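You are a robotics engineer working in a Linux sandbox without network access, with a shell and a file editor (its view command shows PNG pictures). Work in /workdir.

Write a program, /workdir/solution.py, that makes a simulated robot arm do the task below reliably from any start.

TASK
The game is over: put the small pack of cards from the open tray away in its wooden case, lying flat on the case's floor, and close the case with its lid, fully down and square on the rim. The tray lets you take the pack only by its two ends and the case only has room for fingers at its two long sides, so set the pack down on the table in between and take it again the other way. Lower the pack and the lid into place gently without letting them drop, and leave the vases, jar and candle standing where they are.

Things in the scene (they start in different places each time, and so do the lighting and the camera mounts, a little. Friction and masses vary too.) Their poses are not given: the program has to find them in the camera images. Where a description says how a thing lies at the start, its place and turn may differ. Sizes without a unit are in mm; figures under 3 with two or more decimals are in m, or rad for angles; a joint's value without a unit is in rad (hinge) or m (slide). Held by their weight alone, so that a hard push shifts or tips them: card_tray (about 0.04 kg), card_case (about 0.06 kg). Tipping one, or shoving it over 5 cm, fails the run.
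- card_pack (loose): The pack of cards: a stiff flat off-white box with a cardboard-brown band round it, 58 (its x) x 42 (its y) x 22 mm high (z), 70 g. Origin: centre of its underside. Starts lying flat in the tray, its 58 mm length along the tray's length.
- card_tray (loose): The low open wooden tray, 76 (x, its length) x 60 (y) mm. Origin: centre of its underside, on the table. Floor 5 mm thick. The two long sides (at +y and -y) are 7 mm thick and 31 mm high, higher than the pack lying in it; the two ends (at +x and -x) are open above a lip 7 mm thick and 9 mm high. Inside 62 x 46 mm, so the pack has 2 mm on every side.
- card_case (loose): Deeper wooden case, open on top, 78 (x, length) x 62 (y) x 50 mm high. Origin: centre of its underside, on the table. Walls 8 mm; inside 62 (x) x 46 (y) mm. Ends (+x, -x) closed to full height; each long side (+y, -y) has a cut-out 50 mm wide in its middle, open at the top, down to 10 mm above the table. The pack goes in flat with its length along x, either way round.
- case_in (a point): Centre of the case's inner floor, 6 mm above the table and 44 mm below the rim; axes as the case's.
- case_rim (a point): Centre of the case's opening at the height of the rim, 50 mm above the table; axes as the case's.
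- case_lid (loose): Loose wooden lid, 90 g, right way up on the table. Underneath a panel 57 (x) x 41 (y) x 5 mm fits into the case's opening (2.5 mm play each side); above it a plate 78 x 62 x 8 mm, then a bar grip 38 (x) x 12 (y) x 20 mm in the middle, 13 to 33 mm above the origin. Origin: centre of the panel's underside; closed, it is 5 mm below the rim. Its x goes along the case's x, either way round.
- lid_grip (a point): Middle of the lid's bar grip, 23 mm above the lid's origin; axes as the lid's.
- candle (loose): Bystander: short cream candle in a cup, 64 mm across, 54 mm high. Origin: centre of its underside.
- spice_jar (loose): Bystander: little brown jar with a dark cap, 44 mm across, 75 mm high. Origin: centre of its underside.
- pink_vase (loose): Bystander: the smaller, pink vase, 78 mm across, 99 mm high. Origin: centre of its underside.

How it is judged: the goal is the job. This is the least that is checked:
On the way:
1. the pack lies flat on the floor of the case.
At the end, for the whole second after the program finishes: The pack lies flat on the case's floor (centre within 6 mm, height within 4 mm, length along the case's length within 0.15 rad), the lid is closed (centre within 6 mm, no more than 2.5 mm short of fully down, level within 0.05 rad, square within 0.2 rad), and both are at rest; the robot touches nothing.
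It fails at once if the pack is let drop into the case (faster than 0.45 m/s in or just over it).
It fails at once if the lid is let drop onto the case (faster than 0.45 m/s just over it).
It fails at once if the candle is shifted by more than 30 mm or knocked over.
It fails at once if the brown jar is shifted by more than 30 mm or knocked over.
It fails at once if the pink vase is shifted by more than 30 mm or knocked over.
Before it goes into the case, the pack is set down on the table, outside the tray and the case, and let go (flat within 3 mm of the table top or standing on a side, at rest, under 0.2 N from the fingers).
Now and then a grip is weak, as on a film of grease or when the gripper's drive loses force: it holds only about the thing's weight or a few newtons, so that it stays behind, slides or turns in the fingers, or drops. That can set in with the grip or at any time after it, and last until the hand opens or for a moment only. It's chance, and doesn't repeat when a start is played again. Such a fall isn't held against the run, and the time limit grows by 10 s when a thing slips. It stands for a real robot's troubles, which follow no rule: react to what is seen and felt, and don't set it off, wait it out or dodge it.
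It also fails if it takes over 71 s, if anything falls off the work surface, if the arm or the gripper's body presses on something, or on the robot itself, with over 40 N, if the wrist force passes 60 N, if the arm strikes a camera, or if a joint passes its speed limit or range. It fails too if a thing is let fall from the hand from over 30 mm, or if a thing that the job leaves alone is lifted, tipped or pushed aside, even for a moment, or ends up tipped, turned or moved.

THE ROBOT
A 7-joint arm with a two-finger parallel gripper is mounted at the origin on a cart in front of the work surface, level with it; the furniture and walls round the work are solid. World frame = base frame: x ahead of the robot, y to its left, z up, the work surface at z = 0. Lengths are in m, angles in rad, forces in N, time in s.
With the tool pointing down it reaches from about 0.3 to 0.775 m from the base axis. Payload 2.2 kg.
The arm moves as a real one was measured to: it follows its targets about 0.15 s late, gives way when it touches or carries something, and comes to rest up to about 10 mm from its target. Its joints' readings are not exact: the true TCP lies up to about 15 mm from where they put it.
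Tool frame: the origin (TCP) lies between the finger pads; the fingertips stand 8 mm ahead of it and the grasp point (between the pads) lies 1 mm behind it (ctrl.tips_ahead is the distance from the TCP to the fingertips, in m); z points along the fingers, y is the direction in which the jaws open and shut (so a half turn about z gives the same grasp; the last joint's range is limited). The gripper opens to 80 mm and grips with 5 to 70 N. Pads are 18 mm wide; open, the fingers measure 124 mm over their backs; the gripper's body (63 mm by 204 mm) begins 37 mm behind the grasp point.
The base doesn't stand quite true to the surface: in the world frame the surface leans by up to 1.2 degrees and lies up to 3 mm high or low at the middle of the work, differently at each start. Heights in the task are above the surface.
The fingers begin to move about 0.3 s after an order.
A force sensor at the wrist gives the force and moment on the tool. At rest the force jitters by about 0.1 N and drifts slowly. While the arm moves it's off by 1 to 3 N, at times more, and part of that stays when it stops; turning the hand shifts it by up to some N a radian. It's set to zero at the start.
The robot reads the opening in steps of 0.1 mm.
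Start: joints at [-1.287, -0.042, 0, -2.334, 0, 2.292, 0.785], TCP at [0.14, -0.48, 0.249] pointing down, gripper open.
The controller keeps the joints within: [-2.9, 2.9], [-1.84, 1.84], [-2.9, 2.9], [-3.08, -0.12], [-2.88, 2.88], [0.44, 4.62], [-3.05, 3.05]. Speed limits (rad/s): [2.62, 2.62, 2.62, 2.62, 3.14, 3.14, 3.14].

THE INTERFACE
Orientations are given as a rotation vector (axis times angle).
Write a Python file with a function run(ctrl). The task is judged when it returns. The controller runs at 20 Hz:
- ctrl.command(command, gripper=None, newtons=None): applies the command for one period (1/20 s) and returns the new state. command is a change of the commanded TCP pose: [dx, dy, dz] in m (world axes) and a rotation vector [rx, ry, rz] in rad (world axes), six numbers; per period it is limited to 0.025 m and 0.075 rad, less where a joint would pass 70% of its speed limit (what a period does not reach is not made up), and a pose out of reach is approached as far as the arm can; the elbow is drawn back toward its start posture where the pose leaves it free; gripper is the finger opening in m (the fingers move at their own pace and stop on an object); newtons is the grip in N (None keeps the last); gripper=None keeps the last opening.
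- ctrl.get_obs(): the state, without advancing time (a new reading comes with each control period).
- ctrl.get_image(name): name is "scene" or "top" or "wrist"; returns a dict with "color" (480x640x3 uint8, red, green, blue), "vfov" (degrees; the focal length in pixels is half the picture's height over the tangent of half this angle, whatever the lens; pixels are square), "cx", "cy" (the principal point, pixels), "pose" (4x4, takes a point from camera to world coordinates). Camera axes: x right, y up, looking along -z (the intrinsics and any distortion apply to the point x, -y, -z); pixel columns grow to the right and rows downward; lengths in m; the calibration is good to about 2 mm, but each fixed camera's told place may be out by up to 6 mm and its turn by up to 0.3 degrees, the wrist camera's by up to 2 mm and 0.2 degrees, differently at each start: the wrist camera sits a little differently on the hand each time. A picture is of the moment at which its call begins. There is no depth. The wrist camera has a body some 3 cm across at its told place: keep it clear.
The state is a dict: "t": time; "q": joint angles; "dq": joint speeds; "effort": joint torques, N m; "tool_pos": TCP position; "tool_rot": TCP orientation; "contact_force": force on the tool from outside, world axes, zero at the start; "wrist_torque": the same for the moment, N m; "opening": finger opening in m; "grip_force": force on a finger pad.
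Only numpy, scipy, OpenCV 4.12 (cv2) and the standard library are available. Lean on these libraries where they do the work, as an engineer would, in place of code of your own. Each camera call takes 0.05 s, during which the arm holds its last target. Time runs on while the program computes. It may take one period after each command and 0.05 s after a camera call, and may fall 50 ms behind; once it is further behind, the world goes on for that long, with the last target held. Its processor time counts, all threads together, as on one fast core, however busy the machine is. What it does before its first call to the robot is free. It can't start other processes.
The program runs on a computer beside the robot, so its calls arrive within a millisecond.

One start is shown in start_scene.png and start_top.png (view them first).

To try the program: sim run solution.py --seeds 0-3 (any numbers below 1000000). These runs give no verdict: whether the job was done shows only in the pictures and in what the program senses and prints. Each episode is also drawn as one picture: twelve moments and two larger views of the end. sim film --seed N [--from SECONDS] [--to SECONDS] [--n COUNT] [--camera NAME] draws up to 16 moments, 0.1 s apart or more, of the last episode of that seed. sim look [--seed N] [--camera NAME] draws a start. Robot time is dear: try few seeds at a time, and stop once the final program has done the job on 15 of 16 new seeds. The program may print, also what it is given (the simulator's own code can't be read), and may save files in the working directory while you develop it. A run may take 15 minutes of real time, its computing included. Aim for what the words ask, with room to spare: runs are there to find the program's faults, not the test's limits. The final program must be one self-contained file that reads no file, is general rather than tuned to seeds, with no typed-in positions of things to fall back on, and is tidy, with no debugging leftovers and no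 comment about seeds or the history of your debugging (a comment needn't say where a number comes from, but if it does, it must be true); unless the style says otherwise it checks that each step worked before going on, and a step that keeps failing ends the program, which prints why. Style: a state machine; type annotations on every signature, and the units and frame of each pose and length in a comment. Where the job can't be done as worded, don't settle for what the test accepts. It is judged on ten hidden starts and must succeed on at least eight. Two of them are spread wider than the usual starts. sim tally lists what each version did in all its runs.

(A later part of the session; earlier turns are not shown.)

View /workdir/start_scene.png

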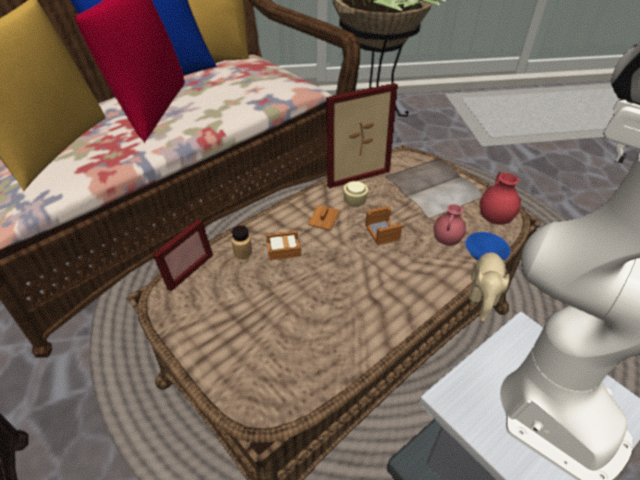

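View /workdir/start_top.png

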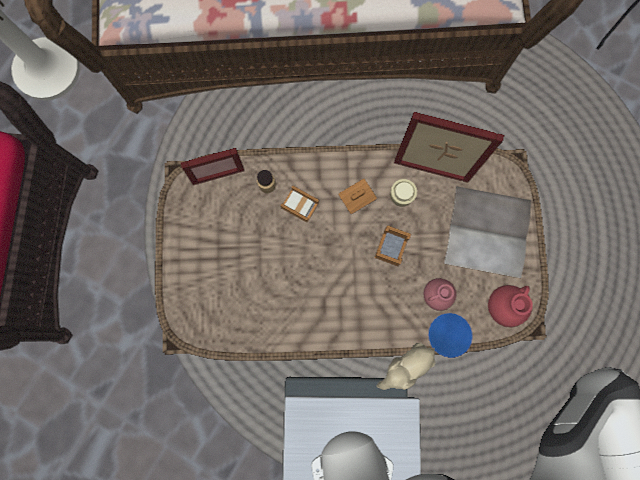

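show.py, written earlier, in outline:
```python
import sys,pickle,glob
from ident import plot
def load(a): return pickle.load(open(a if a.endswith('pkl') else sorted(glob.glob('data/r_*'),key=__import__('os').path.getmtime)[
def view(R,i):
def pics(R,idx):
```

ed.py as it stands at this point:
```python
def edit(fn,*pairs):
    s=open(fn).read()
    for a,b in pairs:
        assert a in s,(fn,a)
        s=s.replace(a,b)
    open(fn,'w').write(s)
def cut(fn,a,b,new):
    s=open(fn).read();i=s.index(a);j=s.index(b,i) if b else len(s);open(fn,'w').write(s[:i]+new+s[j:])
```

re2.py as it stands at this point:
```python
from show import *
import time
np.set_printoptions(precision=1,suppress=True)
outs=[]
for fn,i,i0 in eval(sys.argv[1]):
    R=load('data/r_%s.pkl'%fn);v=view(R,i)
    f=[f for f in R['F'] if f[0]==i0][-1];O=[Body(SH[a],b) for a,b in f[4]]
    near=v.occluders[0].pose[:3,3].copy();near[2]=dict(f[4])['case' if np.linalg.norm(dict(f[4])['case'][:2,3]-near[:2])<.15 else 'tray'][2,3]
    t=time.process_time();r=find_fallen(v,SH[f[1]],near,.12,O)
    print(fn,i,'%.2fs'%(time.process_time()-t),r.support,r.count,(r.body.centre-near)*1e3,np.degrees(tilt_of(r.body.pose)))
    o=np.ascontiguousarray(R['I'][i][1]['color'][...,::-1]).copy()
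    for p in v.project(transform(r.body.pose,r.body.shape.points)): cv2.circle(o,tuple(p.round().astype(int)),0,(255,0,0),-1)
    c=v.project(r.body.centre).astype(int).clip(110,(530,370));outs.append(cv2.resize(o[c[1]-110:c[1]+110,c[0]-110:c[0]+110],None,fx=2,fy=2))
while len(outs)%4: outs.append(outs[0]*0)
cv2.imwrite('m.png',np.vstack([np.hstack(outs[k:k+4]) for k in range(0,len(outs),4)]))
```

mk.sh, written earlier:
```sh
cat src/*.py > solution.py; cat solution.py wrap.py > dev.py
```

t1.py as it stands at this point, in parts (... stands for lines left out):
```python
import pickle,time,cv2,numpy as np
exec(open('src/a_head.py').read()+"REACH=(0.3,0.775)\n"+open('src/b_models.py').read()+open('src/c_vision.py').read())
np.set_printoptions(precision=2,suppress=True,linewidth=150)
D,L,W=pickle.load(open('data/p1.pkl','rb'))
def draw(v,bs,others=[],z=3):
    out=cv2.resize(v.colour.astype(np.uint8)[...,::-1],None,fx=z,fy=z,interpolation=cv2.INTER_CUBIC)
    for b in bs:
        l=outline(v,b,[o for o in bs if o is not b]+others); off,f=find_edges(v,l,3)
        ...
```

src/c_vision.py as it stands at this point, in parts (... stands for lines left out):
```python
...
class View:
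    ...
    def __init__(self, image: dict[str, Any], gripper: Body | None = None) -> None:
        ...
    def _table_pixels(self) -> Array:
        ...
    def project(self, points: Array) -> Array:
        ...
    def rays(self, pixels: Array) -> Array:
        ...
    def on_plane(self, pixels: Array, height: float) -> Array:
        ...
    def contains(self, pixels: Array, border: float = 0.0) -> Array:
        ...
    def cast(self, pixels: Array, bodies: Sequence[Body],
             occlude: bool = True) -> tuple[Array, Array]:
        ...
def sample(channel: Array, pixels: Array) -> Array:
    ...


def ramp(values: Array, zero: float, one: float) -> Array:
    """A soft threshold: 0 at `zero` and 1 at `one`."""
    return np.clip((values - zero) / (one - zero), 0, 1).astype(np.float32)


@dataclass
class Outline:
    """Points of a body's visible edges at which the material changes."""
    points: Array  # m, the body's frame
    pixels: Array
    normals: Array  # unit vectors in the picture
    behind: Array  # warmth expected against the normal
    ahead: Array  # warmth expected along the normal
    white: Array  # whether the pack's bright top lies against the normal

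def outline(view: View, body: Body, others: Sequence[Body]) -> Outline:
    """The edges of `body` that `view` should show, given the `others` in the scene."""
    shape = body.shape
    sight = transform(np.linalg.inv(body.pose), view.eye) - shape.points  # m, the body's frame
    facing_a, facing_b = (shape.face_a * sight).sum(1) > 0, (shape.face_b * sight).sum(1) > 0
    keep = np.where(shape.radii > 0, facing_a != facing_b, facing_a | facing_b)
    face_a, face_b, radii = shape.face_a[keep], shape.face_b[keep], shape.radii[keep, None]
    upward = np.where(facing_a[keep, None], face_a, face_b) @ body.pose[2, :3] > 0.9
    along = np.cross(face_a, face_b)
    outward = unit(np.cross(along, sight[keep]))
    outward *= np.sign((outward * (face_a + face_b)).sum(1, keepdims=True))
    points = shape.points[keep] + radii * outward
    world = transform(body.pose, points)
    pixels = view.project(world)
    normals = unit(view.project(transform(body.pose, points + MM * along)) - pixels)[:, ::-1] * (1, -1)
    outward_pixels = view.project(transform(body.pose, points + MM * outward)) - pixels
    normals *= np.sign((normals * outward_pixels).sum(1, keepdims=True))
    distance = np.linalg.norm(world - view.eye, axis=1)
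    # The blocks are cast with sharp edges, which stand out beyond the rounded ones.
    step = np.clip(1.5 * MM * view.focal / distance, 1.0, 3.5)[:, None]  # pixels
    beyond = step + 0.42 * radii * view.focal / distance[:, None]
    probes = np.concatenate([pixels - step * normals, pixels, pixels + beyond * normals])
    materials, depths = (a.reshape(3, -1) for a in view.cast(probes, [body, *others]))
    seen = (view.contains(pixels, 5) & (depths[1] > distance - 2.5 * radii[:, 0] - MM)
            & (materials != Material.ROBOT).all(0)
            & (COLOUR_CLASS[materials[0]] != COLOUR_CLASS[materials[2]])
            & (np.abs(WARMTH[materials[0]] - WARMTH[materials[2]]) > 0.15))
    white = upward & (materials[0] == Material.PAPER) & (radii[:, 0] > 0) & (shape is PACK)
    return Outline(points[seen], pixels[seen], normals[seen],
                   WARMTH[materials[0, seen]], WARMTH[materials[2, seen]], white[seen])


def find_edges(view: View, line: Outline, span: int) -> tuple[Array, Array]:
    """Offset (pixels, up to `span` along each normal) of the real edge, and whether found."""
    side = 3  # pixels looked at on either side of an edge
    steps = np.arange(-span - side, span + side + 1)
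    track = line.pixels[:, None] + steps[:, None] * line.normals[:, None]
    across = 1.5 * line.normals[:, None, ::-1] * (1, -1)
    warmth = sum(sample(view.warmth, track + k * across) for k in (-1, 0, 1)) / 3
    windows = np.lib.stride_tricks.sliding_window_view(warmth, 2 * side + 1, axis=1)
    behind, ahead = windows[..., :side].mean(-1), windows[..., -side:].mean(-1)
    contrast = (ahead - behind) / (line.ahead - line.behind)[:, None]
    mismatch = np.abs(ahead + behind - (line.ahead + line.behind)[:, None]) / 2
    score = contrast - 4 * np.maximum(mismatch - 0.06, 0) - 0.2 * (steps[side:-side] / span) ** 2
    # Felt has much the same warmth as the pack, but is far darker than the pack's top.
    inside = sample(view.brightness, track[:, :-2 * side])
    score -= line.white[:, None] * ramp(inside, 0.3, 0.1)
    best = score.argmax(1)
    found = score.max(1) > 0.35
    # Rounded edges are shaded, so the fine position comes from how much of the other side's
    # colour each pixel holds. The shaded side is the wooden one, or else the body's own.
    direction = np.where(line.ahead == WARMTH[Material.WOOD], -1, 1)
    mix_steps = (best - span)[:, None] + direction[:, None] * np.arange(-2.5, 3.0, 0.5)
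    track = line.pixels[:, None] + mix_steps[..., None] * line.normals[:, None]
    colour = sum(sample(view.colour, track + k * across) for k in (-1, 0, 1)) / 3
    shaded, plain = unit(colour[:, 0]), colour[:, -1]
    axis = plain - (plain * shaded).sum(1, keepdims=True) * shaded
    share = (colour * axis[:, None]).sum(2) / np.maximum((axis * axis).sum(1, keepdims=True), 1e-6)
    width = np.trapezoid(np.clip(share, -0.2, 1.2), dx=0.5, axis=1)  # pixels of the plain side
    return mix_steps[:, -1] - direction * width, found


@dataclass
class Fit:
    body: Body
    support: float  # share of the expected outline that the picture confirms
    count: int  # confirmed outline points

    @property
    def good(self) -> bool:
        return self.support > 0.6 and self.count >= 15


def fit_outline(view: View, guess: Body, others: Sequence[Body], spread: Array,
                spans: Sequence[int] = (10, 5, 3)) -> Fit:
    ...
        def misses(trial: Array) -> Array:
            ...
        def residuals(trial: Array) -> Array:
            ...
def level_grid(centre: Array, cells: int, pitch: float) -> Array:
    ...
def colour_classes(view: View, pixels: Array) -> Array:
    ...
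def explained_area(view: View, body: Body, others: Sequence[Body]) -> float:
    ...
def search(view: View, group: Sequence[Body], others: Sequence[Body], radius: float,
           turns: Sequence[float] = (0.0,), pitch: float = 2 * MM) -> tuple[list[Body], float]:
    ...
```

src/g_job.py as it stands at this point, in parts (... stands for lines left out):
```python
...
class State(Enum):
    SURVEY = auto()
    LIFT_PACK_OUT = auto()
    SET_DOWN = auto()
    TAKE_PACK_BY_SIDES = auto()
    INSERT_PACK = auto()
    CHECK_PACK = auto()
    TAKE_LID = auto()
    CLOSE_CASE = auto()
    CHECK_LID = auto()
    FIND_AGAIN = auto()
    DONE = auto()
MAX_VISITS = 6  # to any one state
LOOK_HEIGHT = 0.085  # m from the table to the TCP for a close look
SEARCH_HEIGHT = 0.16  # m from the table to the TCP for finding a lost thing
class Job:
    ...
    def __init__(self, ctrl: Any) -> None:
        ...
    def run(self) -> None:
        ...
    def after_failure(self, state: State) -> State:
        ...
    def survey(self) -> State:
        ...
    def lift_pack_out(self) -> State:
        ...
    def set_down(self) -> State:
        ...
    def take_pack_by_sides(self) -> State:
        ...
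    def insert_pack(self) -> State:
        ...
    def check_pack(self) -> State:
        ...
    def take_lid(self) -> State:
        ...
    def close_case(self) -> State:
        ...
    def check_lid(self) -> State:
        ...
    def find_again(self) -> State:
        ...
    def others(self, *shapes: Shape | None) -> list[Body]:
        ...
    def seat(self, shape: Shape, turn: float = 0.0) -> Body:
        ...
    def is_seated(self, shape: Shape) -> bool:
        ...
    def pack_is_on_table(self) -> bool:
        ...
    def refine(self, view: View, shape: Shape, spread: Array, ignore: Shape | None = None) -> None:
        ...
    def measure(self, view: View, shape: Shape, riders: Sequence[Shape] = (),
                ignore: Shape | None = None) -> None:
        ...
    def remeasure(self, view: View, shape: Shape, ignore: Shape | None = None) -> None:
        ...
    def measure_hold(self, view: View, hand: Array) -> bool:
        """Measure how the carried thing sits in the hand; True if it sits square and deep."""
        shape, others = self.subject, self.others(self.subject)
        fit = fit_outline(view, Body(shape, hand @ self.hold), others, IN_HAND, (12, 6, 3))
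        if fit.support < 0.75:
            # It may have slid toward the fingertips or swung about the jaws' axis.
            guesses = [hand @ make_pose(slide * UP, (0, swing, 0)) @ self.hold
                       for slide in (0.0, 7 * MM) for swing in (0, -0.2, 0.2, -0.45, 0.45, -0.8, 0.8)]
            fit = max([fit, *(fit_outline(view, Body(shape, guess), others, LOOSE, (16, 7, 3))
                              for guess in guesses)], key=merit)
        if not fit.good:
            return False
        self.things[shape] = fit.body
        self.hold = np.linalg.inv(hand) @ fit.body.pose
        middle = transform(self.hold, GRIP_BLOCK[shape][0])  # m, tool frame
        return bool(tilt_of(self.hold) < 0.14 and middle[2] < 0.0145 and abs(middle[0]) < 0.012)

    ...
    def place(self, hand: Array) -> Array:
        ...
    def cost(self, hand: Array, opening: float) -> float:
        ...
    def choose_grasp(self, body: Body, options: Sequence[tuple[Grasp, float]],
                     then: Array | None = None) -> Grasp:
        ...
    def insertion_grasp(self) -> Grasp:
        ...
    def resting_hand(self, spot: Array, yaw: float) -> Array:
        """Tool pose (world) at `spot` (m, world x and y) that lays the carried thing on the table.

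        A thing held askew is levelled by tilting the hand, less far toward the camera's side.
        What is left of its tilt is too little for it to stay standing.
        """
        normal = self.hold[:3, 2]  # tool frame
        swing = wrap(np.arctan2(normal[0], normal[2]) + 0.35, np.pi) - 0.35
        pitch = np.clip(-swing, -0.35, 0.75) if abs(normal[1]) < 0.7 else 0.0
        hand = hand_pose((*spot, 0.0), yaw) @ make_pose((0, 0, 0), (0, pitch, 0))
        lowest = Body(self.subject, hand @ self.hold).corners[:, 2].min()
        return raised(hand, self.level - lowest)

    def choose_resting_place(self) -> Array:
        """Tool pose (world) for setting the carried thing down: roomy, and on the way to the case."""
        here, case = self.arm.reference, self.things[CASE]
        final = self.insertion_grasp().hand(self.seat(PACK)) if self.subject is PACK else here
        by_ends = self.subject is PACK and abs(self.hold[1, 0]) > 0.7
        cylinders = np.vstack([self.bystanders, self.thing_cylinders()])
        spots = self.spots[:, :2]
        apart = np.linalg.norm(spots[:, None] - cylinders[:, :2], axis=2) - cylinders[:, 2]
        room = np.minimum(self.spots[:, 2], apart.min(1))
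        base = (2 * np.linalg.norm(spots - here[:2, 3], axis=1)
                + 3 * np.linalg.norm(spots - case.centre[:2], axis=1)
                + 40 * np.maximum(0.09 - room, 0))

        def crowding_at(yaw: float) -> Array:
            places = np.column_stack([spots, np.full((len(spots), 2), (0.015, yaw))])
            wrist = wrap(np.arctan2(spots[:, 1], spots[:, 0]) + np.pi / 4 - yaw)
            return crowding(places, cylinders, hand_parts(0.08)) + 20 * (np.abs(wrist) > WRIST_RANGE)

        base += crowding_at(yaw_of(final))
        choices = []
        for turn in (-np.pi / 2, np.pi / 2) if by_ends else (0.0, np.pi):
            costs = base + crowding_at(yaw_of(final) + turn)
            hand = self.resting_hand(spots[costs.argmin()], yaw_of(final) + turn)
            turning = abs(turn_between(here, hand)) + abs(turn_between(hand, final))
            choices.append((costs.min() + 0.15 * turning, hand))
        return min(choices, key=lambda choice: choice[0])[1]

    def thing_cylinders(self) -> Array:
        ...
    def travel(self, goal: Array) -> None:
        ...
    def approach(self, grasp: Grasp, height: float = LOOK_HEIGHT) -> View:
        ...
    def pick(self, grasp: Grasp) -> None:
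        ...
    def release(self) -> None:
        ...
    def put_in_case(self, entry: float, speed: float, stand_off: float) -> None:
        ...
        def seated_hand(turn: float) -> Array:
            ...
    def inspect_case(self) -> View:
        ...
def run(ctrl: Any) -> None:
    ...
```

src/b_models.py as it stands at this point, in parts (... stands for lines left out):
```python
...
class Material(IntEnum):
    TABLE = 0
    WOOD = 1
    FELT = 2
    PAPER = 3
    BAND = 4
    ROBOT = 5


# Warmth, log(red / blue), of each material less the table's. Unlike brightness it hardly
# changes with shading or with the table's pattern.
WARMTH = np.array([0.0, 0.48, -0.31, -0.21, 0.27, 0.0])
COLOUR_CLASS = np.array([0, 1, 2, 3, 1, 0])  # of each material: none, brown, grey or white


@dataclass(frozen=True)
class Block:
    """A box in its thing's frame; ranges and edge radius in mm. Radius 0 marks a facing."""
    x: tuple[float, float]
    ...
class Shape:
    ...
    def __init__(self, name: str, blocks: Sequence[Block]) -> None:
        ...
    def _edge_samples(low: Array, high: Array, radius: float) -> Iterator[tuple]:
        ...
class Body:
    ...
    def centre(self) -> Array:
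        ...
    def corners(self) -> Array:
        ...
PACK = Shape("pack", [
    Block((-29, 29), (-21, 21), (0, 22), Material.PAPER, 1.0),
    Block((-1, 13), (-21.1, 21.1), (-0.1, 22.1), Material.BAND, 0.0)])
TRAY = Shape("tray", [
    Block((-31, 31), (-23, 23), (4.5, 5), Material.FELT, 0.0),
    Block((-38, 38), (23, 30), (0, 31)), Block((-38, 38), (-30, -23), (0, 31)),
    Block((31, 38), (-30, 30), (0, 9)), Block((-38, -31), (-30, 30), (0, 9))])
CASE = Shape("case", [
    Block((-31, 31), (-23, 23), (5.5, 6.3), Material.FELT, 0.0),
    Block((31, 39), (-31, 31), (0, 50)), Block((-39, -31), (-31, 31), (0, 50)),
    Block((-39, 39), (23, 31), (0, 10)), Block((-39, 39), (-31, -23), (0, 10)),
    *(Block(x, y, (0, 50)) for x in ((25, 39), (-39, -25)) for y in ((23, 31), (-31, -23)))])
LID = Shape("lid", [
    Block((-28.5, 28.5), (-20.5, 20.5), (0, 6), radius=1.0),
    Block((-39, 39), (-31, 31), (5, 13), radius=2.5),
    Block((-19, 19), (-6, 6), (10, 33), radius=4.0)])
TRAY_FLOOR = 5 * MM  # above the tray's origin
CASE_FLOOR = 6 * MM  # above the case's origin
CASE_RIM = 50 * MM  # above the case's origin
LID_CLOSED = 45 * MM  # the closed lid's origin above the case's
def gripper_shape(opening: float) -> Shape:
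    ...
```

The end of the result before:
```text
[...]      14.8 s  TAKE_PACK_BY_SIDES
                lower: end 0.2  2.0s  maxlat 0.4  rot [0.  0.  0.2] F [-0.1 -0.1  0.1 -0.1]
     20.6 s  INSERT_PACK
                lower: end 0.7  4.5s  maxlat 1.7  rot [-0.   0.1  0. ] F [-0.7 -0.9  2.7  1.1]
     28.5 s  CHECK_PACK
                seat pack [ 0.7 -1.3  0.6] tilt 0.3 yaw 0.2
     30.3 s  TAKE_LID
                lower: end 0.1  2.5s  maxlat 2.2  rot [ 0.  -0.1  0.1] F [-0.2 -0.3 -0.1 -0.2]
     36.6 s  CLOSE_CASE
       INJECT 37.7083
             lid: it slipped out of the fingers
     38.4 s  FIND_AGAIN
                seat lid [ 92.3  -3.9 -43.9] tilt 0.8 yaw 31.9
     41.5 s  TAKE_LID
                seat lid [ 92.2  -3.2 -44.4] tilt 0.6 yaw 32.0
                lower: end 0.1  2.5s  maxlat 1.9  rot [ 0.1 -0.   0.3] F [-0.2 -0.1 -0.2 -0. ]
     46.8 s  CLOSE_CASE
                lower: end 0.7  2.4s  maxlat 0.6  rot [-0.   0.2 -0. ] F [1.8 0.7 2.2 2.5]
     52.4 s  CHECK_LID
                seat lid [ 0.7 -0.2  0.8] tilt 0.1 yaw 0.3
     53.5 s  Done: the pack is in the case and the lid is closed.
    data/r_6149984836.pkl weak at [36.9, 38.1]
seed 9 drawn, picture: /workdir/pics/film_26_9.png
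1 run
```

```bash
cd /workdir; grep grasp inj_G.log | head -3; python3 - <<'E'
from show import *
np.set_printoptions(precision=2,suppress=True,linewidth=160)
rows=[]
for fn,idx in (('6160236734',[5,6,7]),('6168842263',[7,8,9]),('6174540106',[8,9,10])):
    R=load('data/r_%s.pkl'%fn); pics(R,idx); rows.append(cv2.imread('m.png'))
    for f in R['F']:
        if f[0] in idx and f[1]=='pack' and np.allclose(f[7],IN_HAND):
            h=np.linalg.inv(view(R,f[0]).occluders[0].pose)@f[3]; print(fn,f[0],f[5],f[6],transform(h,PACK.centre)*1e3,np.degrees(tilt_of(h)))
    L=R['L'];dq=np.abs([l['dq'] for l in L])/[2.62,2.62,2.62,2.62,3.14,3.14,3.14];i=dq.max(1).argmax();print(L[i]['t'],dq[i],L[i]['q'])
cv2.imwrite('m.png',np.vstack(rows))
E
```

View /workdir/m.png

```text
                grasp Grasp(axis=0, side=-1, slide=0.0, lift=0.006) yaw 174 crowd 0.00
                grasp Grasp(axis=1, side=-1, slide=0.0, lift=0.006) yaw 173 crowd 0.00
                grasp Grasp(axis=1, side=-1, slide=0.0, lift=0.006) yaw 173 crowd 0.00
6160236734 6 0.5384615384615384 35 [ 1.26 -0.86  5.3 ] 0.5020855851523769
6160236734 7 0.5384615384615384 35 [ 1.07 -0.74  5.49] 0.7769032522288205
11.75 [0.21 0.02 0.04 0.03 0.03 0.   0.49] [ 0.23  0.32 -0.07 -2.44  0.1   2.79 -0.92]
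41.2583 [0.2  0.23 0.12 0.05 0.71 0.1  0.59] [-0.87  0.32  0.99 -2.61 -1.87  2.96  2.32]
6174540106 8 1.0 49 [-1.39 -0.54  7.02] 0.3520645196707395
6174540106 9 0.5074626865671642 34 [-0.07 -0.13 15.36] 0.409517384720353
6174540106 10 1.0 66 [-0.78 -0.34 17.54] 5.220715327313951
66.2 [0.05 0.28 0.11 0.53 0.19 0.42 0.12] [-0.16  0.34 -0.04 -2.24 -0.04  2.52  0.3 ]
```

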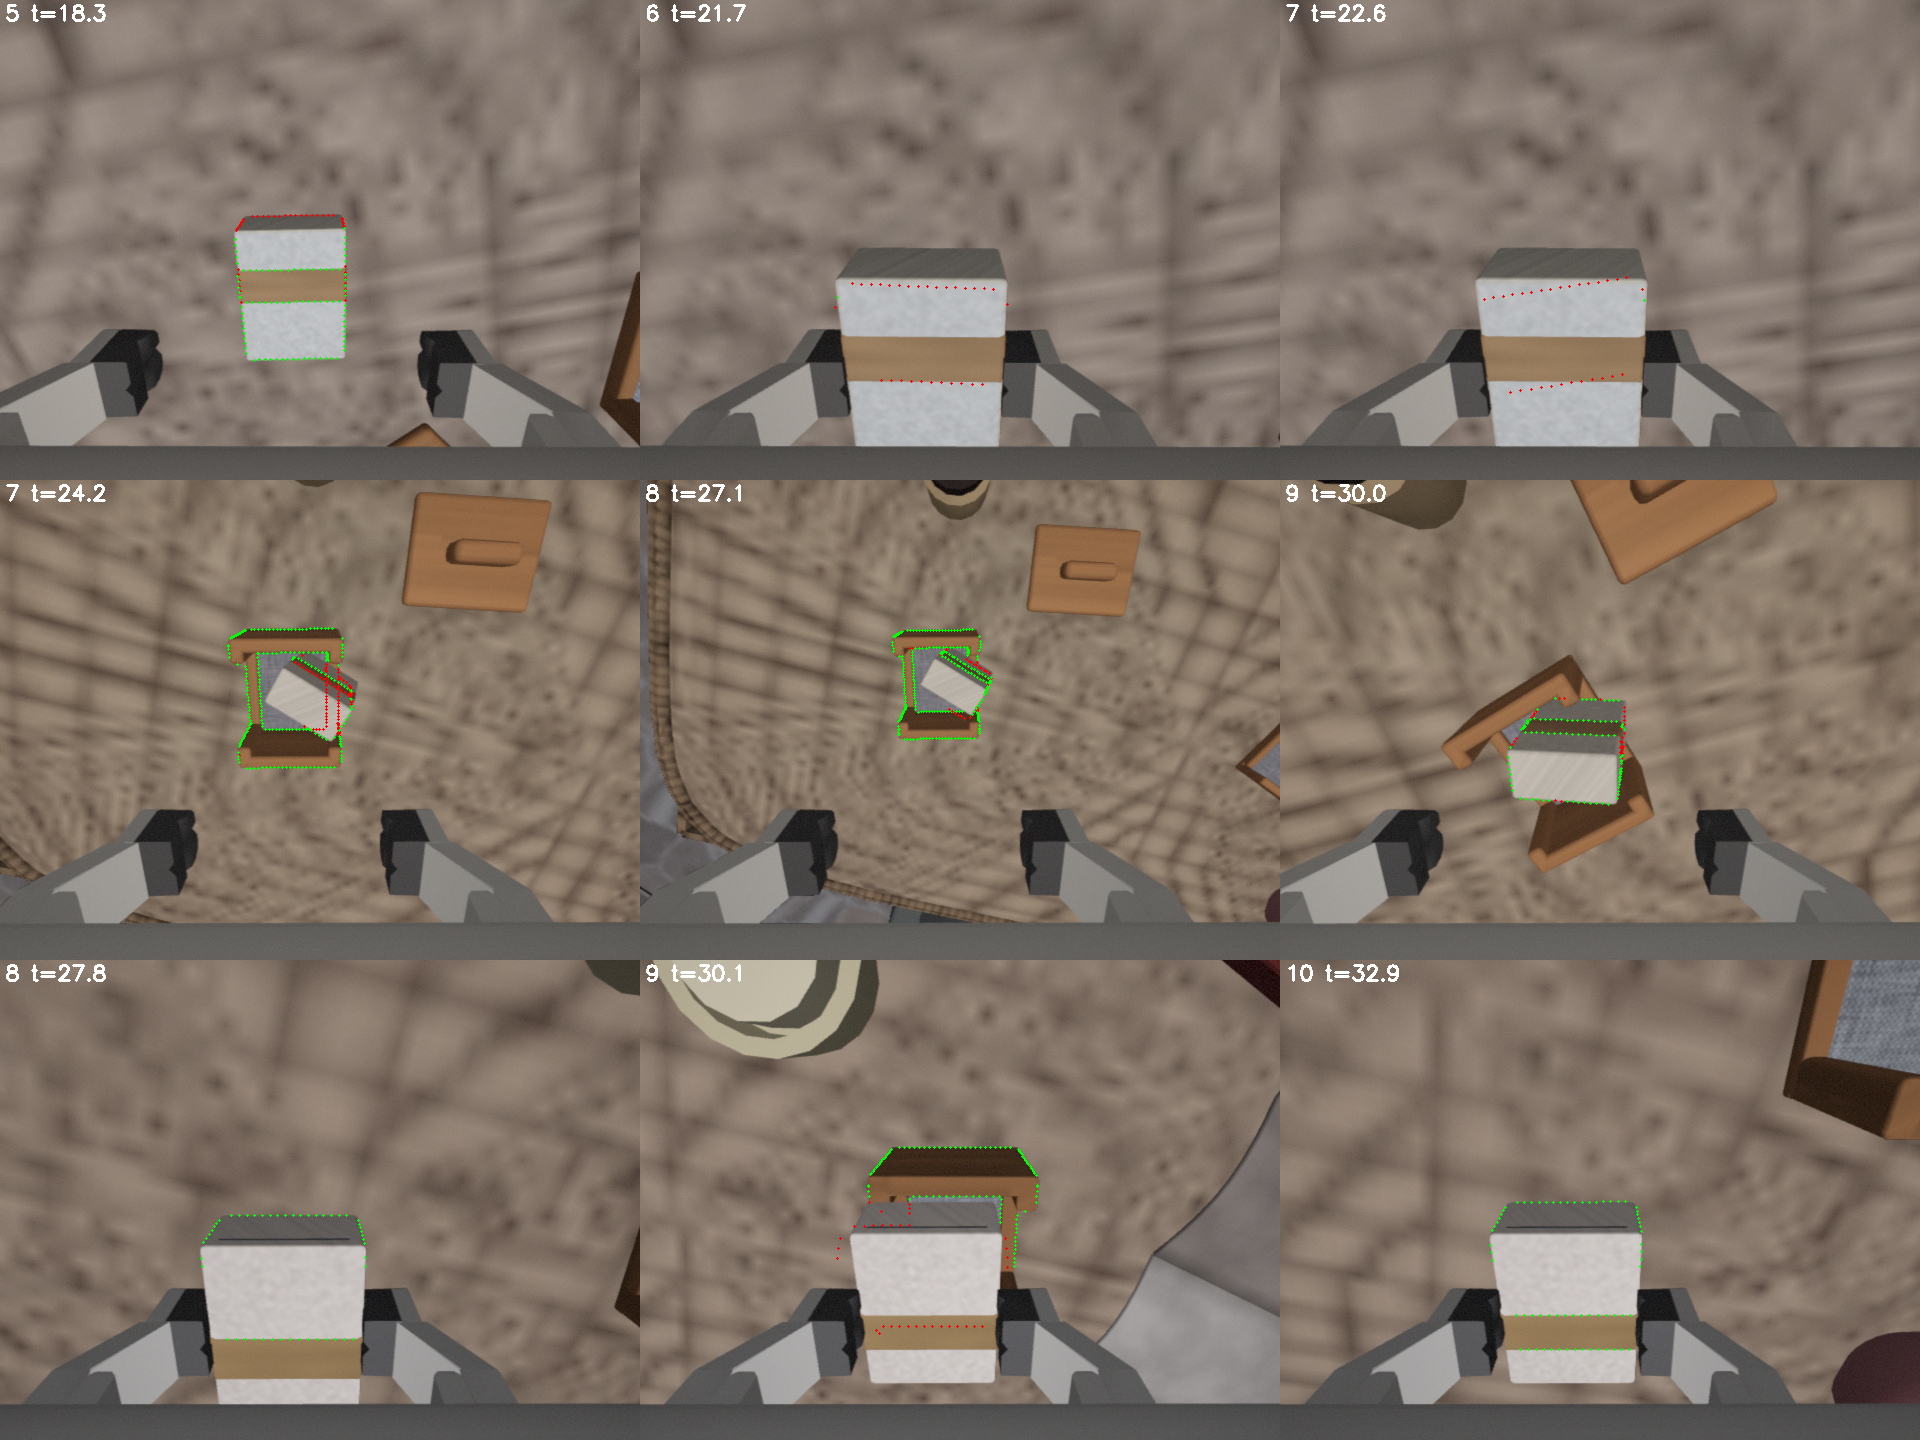

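```bash
cd /workdir; python3 - <<'E'
from ed import *
edit('src/c_vision.py',
("    white: Array  # whether the pack's bright top lies against the normal\n","    top: Array  # whether the pack's white top lies against the normal\n    flank: Array  # whether another of its white faces does\n"),
("    white = upward & (materials[0] == Material.PAPER) & (radii[:, 0] > 0) & (shape is PACK)\n","    white = (materials[0] == Material.PAPER) & (radii[:, 0] > 0) & (shape is PACK)\n"),
("""    return Outline(points[seen], pixels[seen], normals[seen],
                   WARMTH[materials[0, seen]], WARMTH[materials[2, seen]], white[seen])""","""    return Outline(points[seen], pixels[seen], normals[seen], WARMTH[materials[0, seen]],
                   WARMTH[materials[2, seen]], (white & upward)[seen], (white & ~upward)[seen])"""))
cut('src/c_vision.py',"def find_edges","@dataclass\nclass Fit",'''def find_edges(view: View, line: Outline, span: int) -> tuple[Array, Array]:
    """Offset (pixels, up to `span` along each normal) of the real edge, and whether found."""
    across = 1.5 * line.normals[:, None, ::-1] * (1, -1)

    def scan(channel: Array, offsets: Array) -> Array:
        """A channel at offsets (pixels) along each normal, averaged along the edge."""
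        track = line.pixels[:, None] + offsets[..., None] * line.normals[:, None]
        return sum(sample(channel, track + k * across) for k in (-1, 0, 1)) / 3

    def sides(channel: Array) -> tuple[Array, Array]:
        """A channel just behind and just ahead of every candidate offset."""
        values = scan(channel, np.arange(-span - 3, span + 4))
        means = (values[:, :-2] + values[:, 1:-1] + values[:, 2:]) / 3
        return means[:, :-4], means[:, 4:]

    behind, ahead = sides(view.warmth)
    mismatch = np.abs(ahead + behind - (line.ahead + line.behind)[:, None]) / 2
    score = (ahead - behind) / (line.ahead - line.behind)[:, None] - 4 * np.maximum(mismatch - 0.06, 0)
    if line.top.any() or line.flank.any():
        # The pack's top is told from felt by being bright. Its flanks take on the colour of
        # whichever lamp lights them, so any sharp change of colour serves as their edge.
        inside, outside = sides(view.brightness)
        dim = ramp(inside, 0.22, 0.08)
        change = np.linalg.norm([(ahead - behind) / 0.2, (outside - inside) / 0.4,
                                 np.subtract(*sides(view.greenness)) / 0.07], axis=0)
        sharp = np.tanh(change) * dim * ramp(behind, 0.2, 0.1)
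        score = np.maximum(score - line.top[:, None] * dim, line.flank[:, None] * sharp)
    score -= 0.2 * np.linspace(-1, 1, 2 * span + 1) ** 2
    # The fine position comes from how much of the plain side's colour each pixel holds. The other
    # side, the wooden one or else the body's own, darkens toward its rounded edge.
    direction = np.where(line.ahead == WARMTH[Material.WOOD], -1, 1)
    offsets = (score.argmax(1) - span)[:, None] + direction[:, None] * np.arange(-2.5, 3.0, 0.5)
    colour = scan(view.colour, offsets)
    colour -= colour[:, :1].copy() - 0
    return offsets, score


''')
s=open('src/c_vision.py').read()
s=s.replace('''    colour -= colour[:, :1].copy() - 0
    return offsets, score
''','''    shaded, change = colour[:, :1], colour[:, -1:] - colour[:, :1]
    hue = change - (change * unit(shaded)).sum(2, keepdims=True) * unit(shaded)
    axis = np.where(np.linalg.norm(hue, axis=2, keepdims=True) > 7, hue, change)
    share = ((colour - shaded) * axis).sum(2) / np.maximum((axis * axis).sum(2), 1e-6)
    width = np.trapezoid(np.clip(share, -0.2, 1.2), dx=0.5, axis=1)  # pixels of the plain side
    return offsets[:, -1] - direction * width, score.max(1) > 0.35
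''')
open('src/c_vision.py','w').write(s)
edit('src/g_job.py',("for slide in (0.0, 7 * MM) for swing in (0, -0.2, 0.2, -0.45, 0.45, -0.8, 0.8)]","for slide in (0.0, 5 * MM, 10 * MM)\n                       for swing in (0.0, -0.2, 0.2, -0.45, 0.45, -0.8, 0.8)]"),
("np.clip(-swing, -0.35, 0.75)","np.clip(-swing, -0.35, 0.7)"),
("""        for turn in (-np.pi / 2, np.pi / 2) if by_ends else (0.0, np.pi):
            costs = base + crowding_at(yaw_of(final) + turn)
            hand = self.resting_hand(spots[costs.argmin()], yaw_of(final) + turn)
            turning = abs(turn_between(here, hand)) + abs(turn_between(hand, final))
            choices.append((costs.min() + 0.15 * turning, hand))
""","""        for quarters in range(4):
            yaw = yaw_of(final) + quarters * np.pi / 2
            costs = base + crowding_at(yaw)
            hand = self.resting_hand(spots[costs.argmin()], yaw)
            turning = (abs(turn_between(here, hand)) + abs(turn_between(hand, final))
                       + np.pi * (quarters % 2 != by_ends))
            # Pointing the fingers away from the base straightens the wrist, which is singular.
            outward = max(hand[:2, 2] @ unit(hand[:2, 3]) - 0.2, 0.0)
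            choices.append((costs.min() + 0.15 * turning + 3 * outward, hand))
"""))
E
sh mk.sh; cat > re3.py <<'E'
from show import *
import os
np.set_printoptions(precision=1,suppress=True,linewidth=150)
for fn in sorted(glob.glob('data/r_*'),key=os.path.getmtime):
    R=load(fn);V={};ch=[];st=[];br=[]
    for i,n,g,p,oth,sup,cnt,sp,spans in R['F']:
        if np.allclose(sp,LOOSE) or np.allclose(sp,SURVEYED): continue
        v=V.setdefault(i,view(R,i));O=[Body(SH[a],b) for a,b in oth];f=fit_outline(v,Body(SH[n],g),O,sp,spans)
        d=difference(f.body.pose,p)
        if np.linalg.norm(d[:3])>.0004 or abs(f.support-sup)>.08 or f.support<.85: ch.append('%d%s %.2f>%.2f %.1fmm'%(i,n[0],sup,f.support,np.linalg.norm(d[:3])*1e3))
        if f.support>.8 and n in('pack','case'):
            px=v.project(transform(f.body.pose,np.array([[-.015,0,.022] if n=='pack' else [.01,0,.006]])))
            m=v.cast(px,[f.body]+O)[0][0]
            if m in(2,3) and v.contains(px)[0]: br.append((m,cv2.blur(v.brightness,(5,5))[int(px[0,1]),int(px[0,0])]))
    print(fn[7:17],'paper min %.2f felt max %.2f'%(min(b for m,b in br if m==3),max([b for m,b in br if m==2]+[-9])),' | '.join(ch))
E
OMP_NUM_THREADS=1 python3 re3.py;  OMP_NUM_THREADS=1 python3 re2.py "[(5913154600,4,4),(5913154600,5,5),(5965001068,7,7),(6168842263,7,7),(6168842263,8,8),(5352803116,3,3)]"
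```

```text
4761914221 paper min 0.55 felt max 0.00 
5334720548 paper min 0.47 felt max 0.12 3p 0.79>0.99 0.0mm | 8p 1.00>1.00 0.4mm
5352803116 paper min 0.43 felt max 0.02 3t 1.00>0.69 0.2mm | 3p 0.53>0.57 4.9mm | 3p 0.99>0.13 13.2mm | 5p 0.51>1.00 4.9mm | 8p 0.63>0.63 0.0mm | 8p 0.97>0.51 1.1mm | 12p 1.00>0.99 0.8mm
5354196984 paper min -0.06 felt max -0.00 2p 0.88>0.84 0.0mm | 3p 0.79>0.98 0.0mm
5377117646 paper min 0.04 felt max -9.00 2t 0.84>0.83 0.0mm | 3p 0.77>1.00 0.0mm | 8p 0.95>0.85 5.0mm | 9c 0.68>0.68 0.0mm | 9p 0.95>0.93 10.4mm | 16p 0.97>0.85 4.4mm | 17c 0.71>0.71 0.0mm | 17p 0.97>0.82 8.0mm | 24p 1.00>0.85 3.1mm
5913154600 paper min -0.35 felt max -9.00 4t 0.60>0.60 0.0mm | 4p 0.10>0.10 0.1mm | 4p 0.10>0.09 0.6mm | 4p 0.07>0.11 12.3mm | 4p 0.06>0.09 8.0mm | 4p 0.18>0.28 5.7mm | 4p 0.16>0.12 10.8mm | 5t 0.67>0.67 0.0mm | 5p 0.35>0.35 0.0mm | 5p 0.54>0.54 2.2mm | 5p 0.07>0.10 8.7mm | 5p 0.03>0.04 3.7mm | 5p 0.21>0.26 5.1mm | 5p 0.25>0.29 0.7mm | 9p 0.57>0.64 0.0mm | 9p 0.11>0.16 0.1mm | 9p 0.37>0.40 4.4mm | 9p 0.20>0.20 7.0mm | 9p 0.54>0.49 5.2mm | 9p 0.52>0.46 6.3mm
5965001068 paper min -0.23 felt max 0.08 7c 0.76>0.76 0.0mm | 7p 0.29>0.32 9.3mm | 7p 0.11>0.11 0.0mm | 7p 0.33>0.33 0.0mm | 7p 0.31>0.31 0.0mm | 7p 0.56>0.56 0.4mm
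6017072374 paper min 0.51 felt max 0.04 3p 0.65>0.65 0.0mm | 11c 0.56>0.56 0.0mm | 11l 0.59>0.59 0.0mm | 12l 0.70>0.70 0.0mm | 13c 0.59>0.59 0.0mm | 13l 0.70>0.70 0.0mm | 14c 0.68>0.68 0.0mm | 14l 0.54>0.54 0.0mm | 15l 0.53>0.53 0.0mm | 16c 0.58>0.58 0.0mm | 16l 0.71>0.71 0.0mm | 17l 0.46>0.46 0.0mm | 18c 0.66>0.66 0.0mm | 18l 0.81>0.81 0.0mm | 19l 0.62>0.62 0.0mm | 20c 0.54>0.54 0.0mm | 20l 0.45>0.45 0.0mm | 21l 0.58>0.58 0.0mm
6149984836 paper min 0.46 felt max 0.16 2t 0.82>0.82 0.0mm | 2p 0.74>0.73 0.0mm | 8p 0.76>0.76 0.0mm | 14c 0.72>0.72 0.0mm
6160236734 paper min 0.46 felt max -9.00 3p 0.89>1.00 0.0mm | 4p 0.61>0.99 0.2mm | 5p 0.70>0.98 0.9mm | 6p 0.54>1.00 1.0mm | 7p 0.54>0.98 1.2mm | 8p 0.69>0.98 0.8mm | 9p 0.53>1.00 0.9mm | 10p 0.56>0.98 0.8mm | 11p 0.68>0.98 0.9mm | 12p 0.53>1.00 1.1mm | 13p 0.53>1.00 1.2mm | 14p 0.69>0.96 0.9mm | 15p 0.55>1.00 0.9mm | 16p 0.55>1.00 0.8mm | 17p 0.70>0.98 0.8mm | 18p 0.56>1.00 0.9mm | 19p 0.53>1.00 1.1mm | 20p 0.68>0.98 0.8mm | 21p 0.53>1.00 1.1mm
6168842263 paper min 0.17 felt max 0.42 7c 0.81>0.81 0.0mm | 7p 0.29>0.19 13.0mm | 8c 0.84>0.84 0.0mm | 8p 0.23>0.29 4.0mm | 10p 0.13>0.22 2.9mm
6174540106 paper min 0.51 felt max 0.04 3p 0.65>0.67 0.0mm | 9p 0.51>0.66 0.3mm | 17c 0.57>0.57 0.0mm | 17c 0.53>0.53 0.0mm | 17l 0.61>0.61 0.0mm
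5913154600 4 1.31s 0.9459459459459459 105 [-6.6 50.6 28.3] 42.63326632283475
5913154600 5 1.31s 0.9626168224299065 103 [-9.5 48.5 28.1] 41.85084058170863
5965001068 7 1.23s 0.8547008547008547 100 [ 10.3 -13.9  38.6] 86.29833717779805
6168842263 7 1.26s 0.6753246753246753 52 [ 8.5 -1.1 23.8] 85.92883578721485
Traceback (most recent call last):
  File "/workdir/re2.py", line 8, in <module>
    near=v.occluders[0].pose[:3,3].copy();near[2]=dict(f[4])['case' if np.linalg.norm(dict(f[4])['case'][:2,3]-near[:2])<.15 else 'tray'][2,3]
                                                                                      ~~~~~~~~~~^^^^^^^^
KeyError: 'case'
```

```bash
cd /workdir; python3 - <<'E'
from show import *
rows=[]
for fn,i in (('6174540106',3),('6149984836',2),('6149984836',8),('6149984836',14),('5377117646',2),('5354196984',2)):
    R=load('data/r_%s.pkl'%fn); pics(R,[i]); v=view(R,i); a=cv2.imread('m.png')[130:430,170:470]
    w=cv2.applyColorMap(np.clip((v.warmth+.4)*230,0,255).astype(np.uint8),cv2.COLORMAP_TURBO)[130:430,170:470]
    rows.append(np.vstack([cv2.resize(a,(600,600)),np.hstack([w,cv2.applyColorMap(np.clip((v.greenness+.15)*800,0,255).astype(np.uint8),cv2.COLORMAP_TURBO)[130:430,170:470]])]))
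cv2.imwrite('m.png',np.vstack([np.hstack(rows[:3]),np.hstack(rows[3:])]))
E
```

View /workdir/m.png

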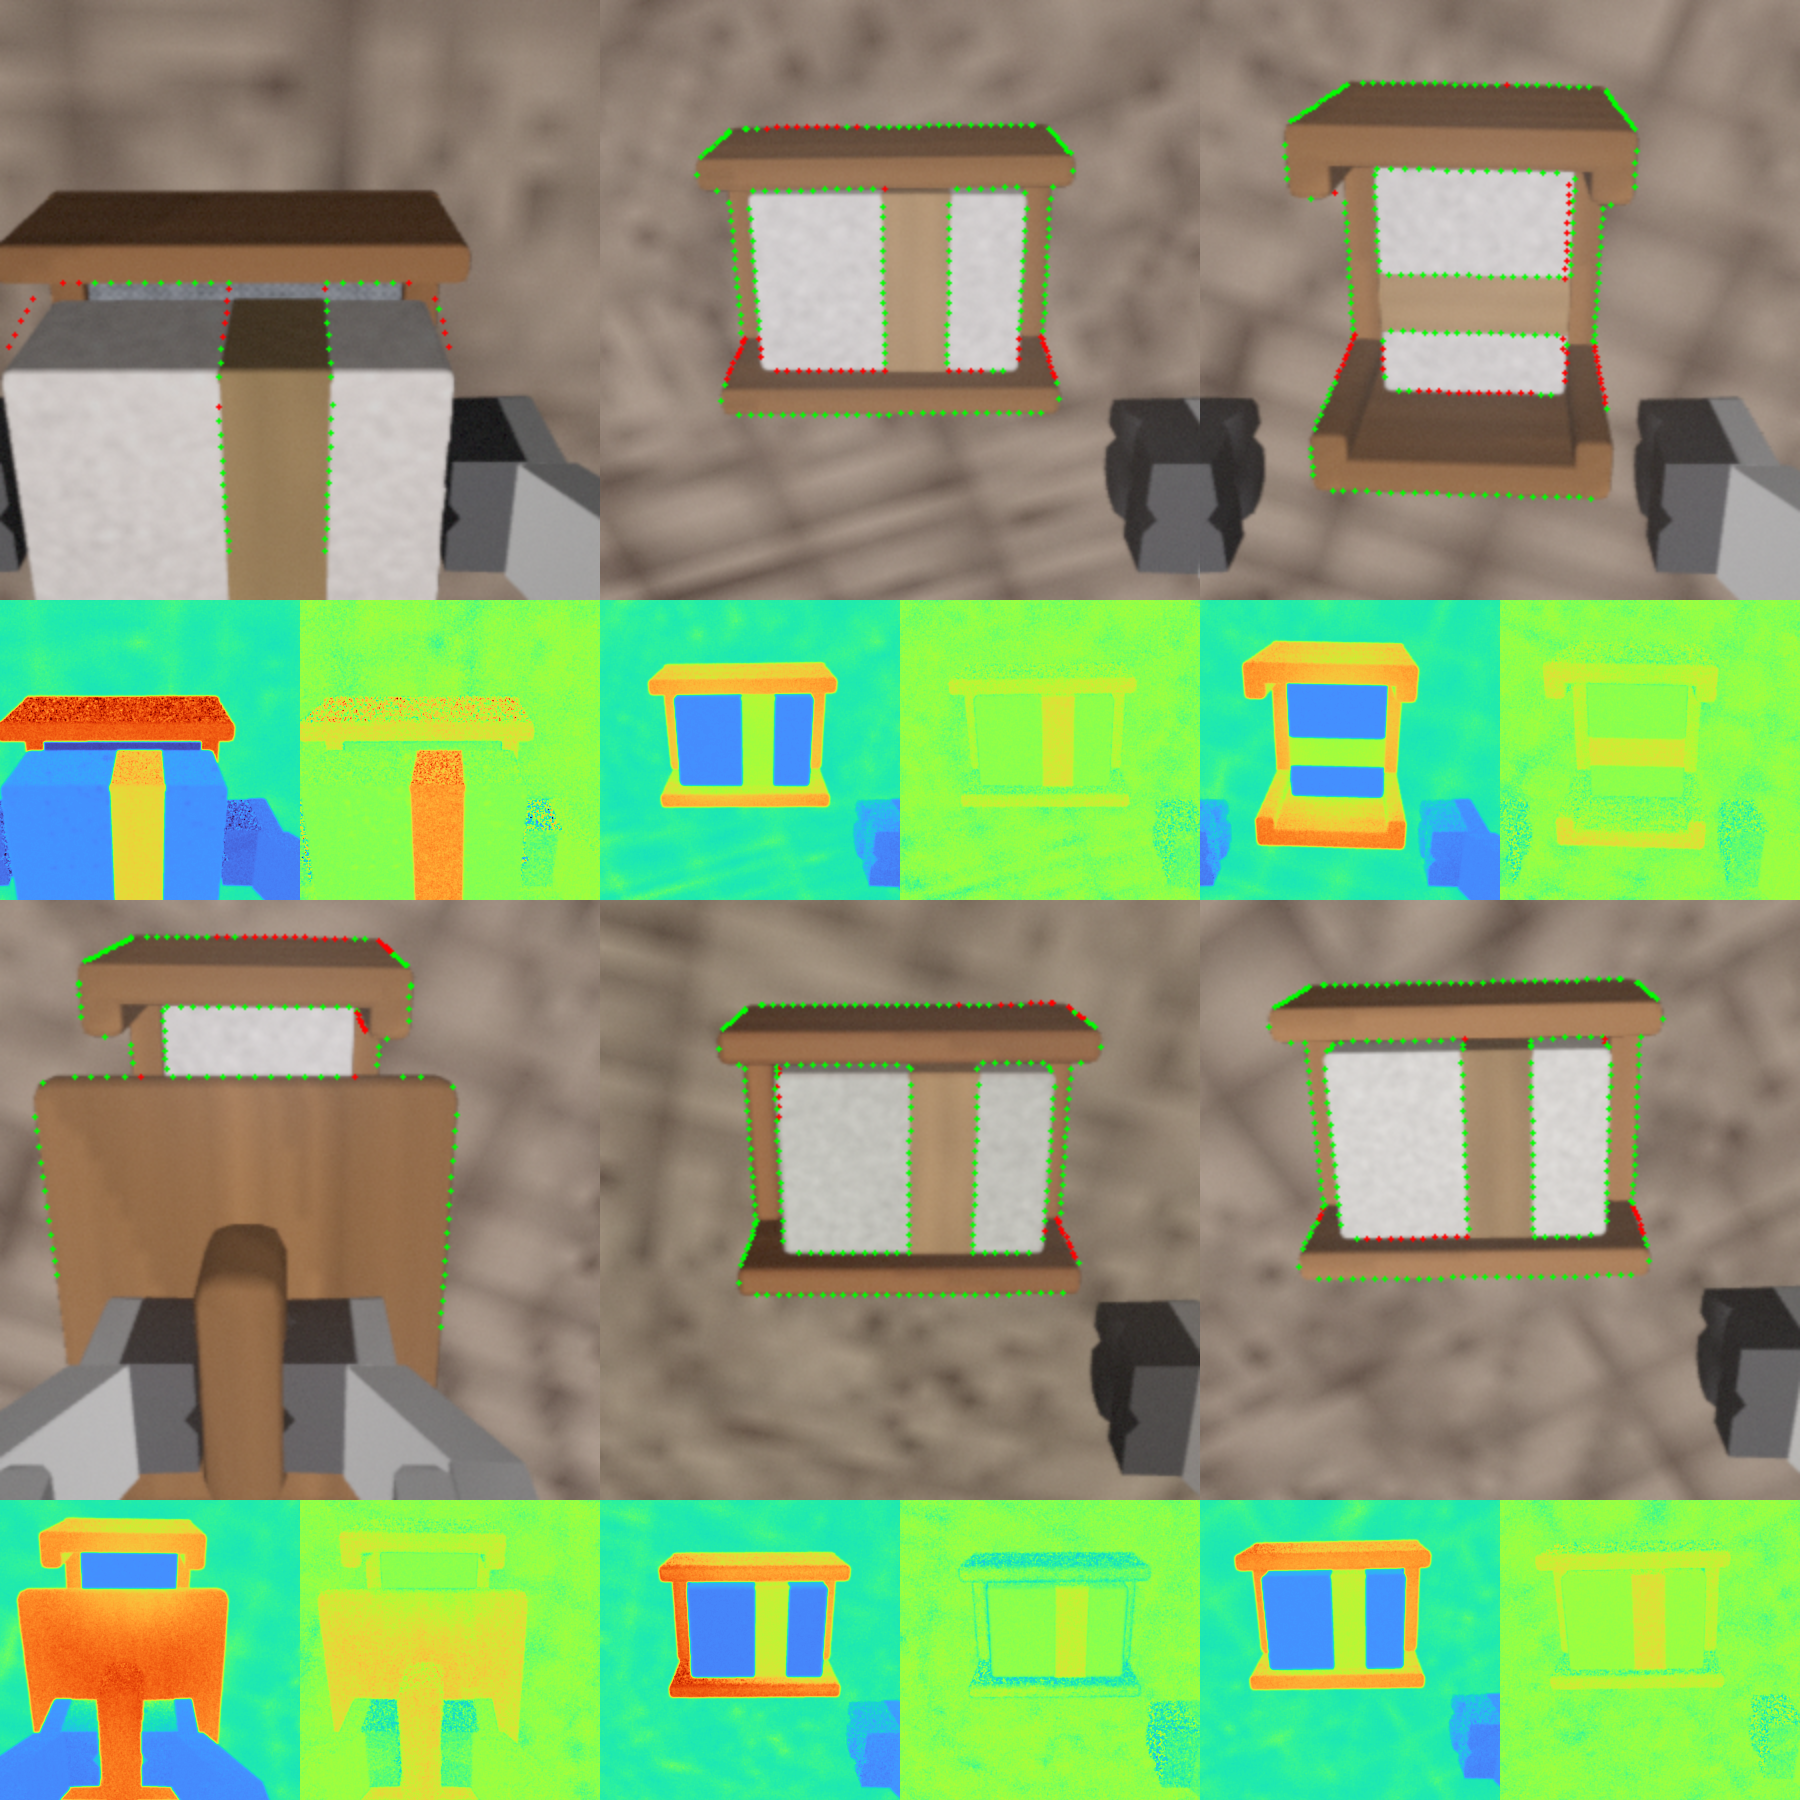

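```bash
cd /workdir; python3 - <<'E'
from ed import *
edit('src/b_models.py',("COLOUR_CLASS =","WARMTH_PLAY = np.array([0.05, 0.28, 0.12, 0.08, 0.15, 0.0])  # lamps and lens haze change it\nCOLOUR_CLASS ="))
edit('src/c_vision.py',
("    behind: Array  # warmth expected against the normal\n    ahead: Array  # warmth expected along the normal\n","    behind: Array  # material expected against the normal\n    ahead: Array  # material expected along the normal\n"),
("""normals[seen], WARMTH[materials[0, seen]],
                   WARMTH[materials[2, seen]], (white""","""normals[seen], materials[0, seen],
                   materials[2, seen], (white"""),
("""    mismatch = np.abs(ahead + behind - (line.ahead + line.behind)[:, None]) / 2
    score = (ahead - behind) / (line.ahead - line.behind)[:, None] - 4 * np.maximum(mismatch - 0.06, 0)
""","""    score = (ahead - behind) / (WARMTH[line.ahead] - WARMTH[line.behind])[:, None]
    for warmth, material in ((behind, line.behind[:, None]), (ahead, line.ahead[:, None])):
        score -= 4 * np.maximum(np.abs(warmth - WARMTH[material]) - WARMTH_PLAY[material], 0)
"""),
("line.ahead == WARMTH[Material.WOOD]","line.ahead == Material.WOOD"),("score.max(1) > 0.35","score.max(1) > 0.3"))
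E
sh mk.sh; OMP_NUM_THREADS=1 python3 re3.py | grep -v -E "^(5913|6017|5965|6160)"; python3 - <<'E'
from show import *
np.set_printoptions(precision=1,suppress=True)
for fn in ('6174540106','6017072374'):
  R=load('data/r_%s.pkl'%fn);v=view(R,3)
  for f in R['F']:
    if f[0] in(3,4) and not np.allclose(f[7],LOOSE):
        H=np.linalg.inv(view(R,f[0]).occluders[0].pose);print(f[0],transform(H@f[2],PACK.centre)*1e3,transform(H@f[3],PACK.centre)*1e3,np.degrees(tilt_of(H@f[3])),f[5],f[6])
R=load('data/r_6174540106.pkl');R['F']=[f for f in R['F'] if not np.allclose(f[7],LOOSE)];pics(R,[2,3,4])
E
```

View /workdir/m.png

```text
4761914221 paper min 0.55 felt max 0.00 
5334720548 paper min 0.47 felt max 0.12 3p 0.79>0.99 0.0mm | 8p 1.00>1.00 0.4mm
5352803116 paper min 0.43 felt max 0.02 3t 1.00>0.68 0.1mm | 3p 0.53>0.55 6.0mm | 3p 0.99>0.15 12.5mm | 5p 0.51>0.98 4.9mm | 8p 0.63>0.63 0.0mm | 8p 0.97>0.50 1.0mm | 12p 1.00>0.99 0.8mm
5354196984 paper min -0.06 felt max -0.00 3p 0.79>0.98 0.0mm
5377117646 paper min 0.04 felt max 0.14 2t 0.84>0.95 0.1mm | 3p 0.77>0.98 0.0mm | 8p 0.95>0.86 4.9mm | 9c 0.68>0.84 0.2mm | 9p 0.95>0.86 9.6mm | 16p 0.97>0.85 4.4mm | 17c 0.71>0.83 0.3mm | 17p 0.97>0.82 7.7mm | 24p 1.00>0.94 0.8mm
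6149984836 paper min 0.46 felt max 0.16 2t 0.82>0.98 0.1mm | 2p 0.74>0.96 0.1mm | 8c 0.85>0.94 0.0mm | 8p 0.76>0.99 0.1mm | 11c 0.86>0.97 0.0mm | 11c 0.85>0.97 0.0mm | 14c 0.72>0.95 0.2mm
6168842263 paper min 0.17 felt max 0.42 7c 0.81>0.81 0.0mm | 7p 0.29>0.19 11.8mm | 8c 0.84>0.84 0.0mm | 8p 0.23>0.35 10.2mm | 10p 0.13>0.31 5.6mm
6174540106 paper min 0.51 felt max 0.04 3p 0.65>0.65 0.0mm | 9p 0.51>0.66 0.8mm | 17c 0.57>0.56 0.0mm | 17c 0.53>0.52 0.0mm | 17l 0.61>0.61 0.2mm
3 [-0.2 -0.   5.8] [-0.7 -0.2 10.9] 0.7884405344102938 0.6527777777777778 47
4 [-1.2 -0.4  5.6] [-1.1 -0.4  5.6] 0.6223140613483449 0.974025974025974 75
3 [-0.2 -0.   5.8] [-0.7 -0.2 10.9] 0.6853900924789927 0.6527777777777778 47
4 [ 0.1 -0.4  4. ] [-0.9 -0.3  5.3] 4.469746924965187 0.9620253164556962 76
```

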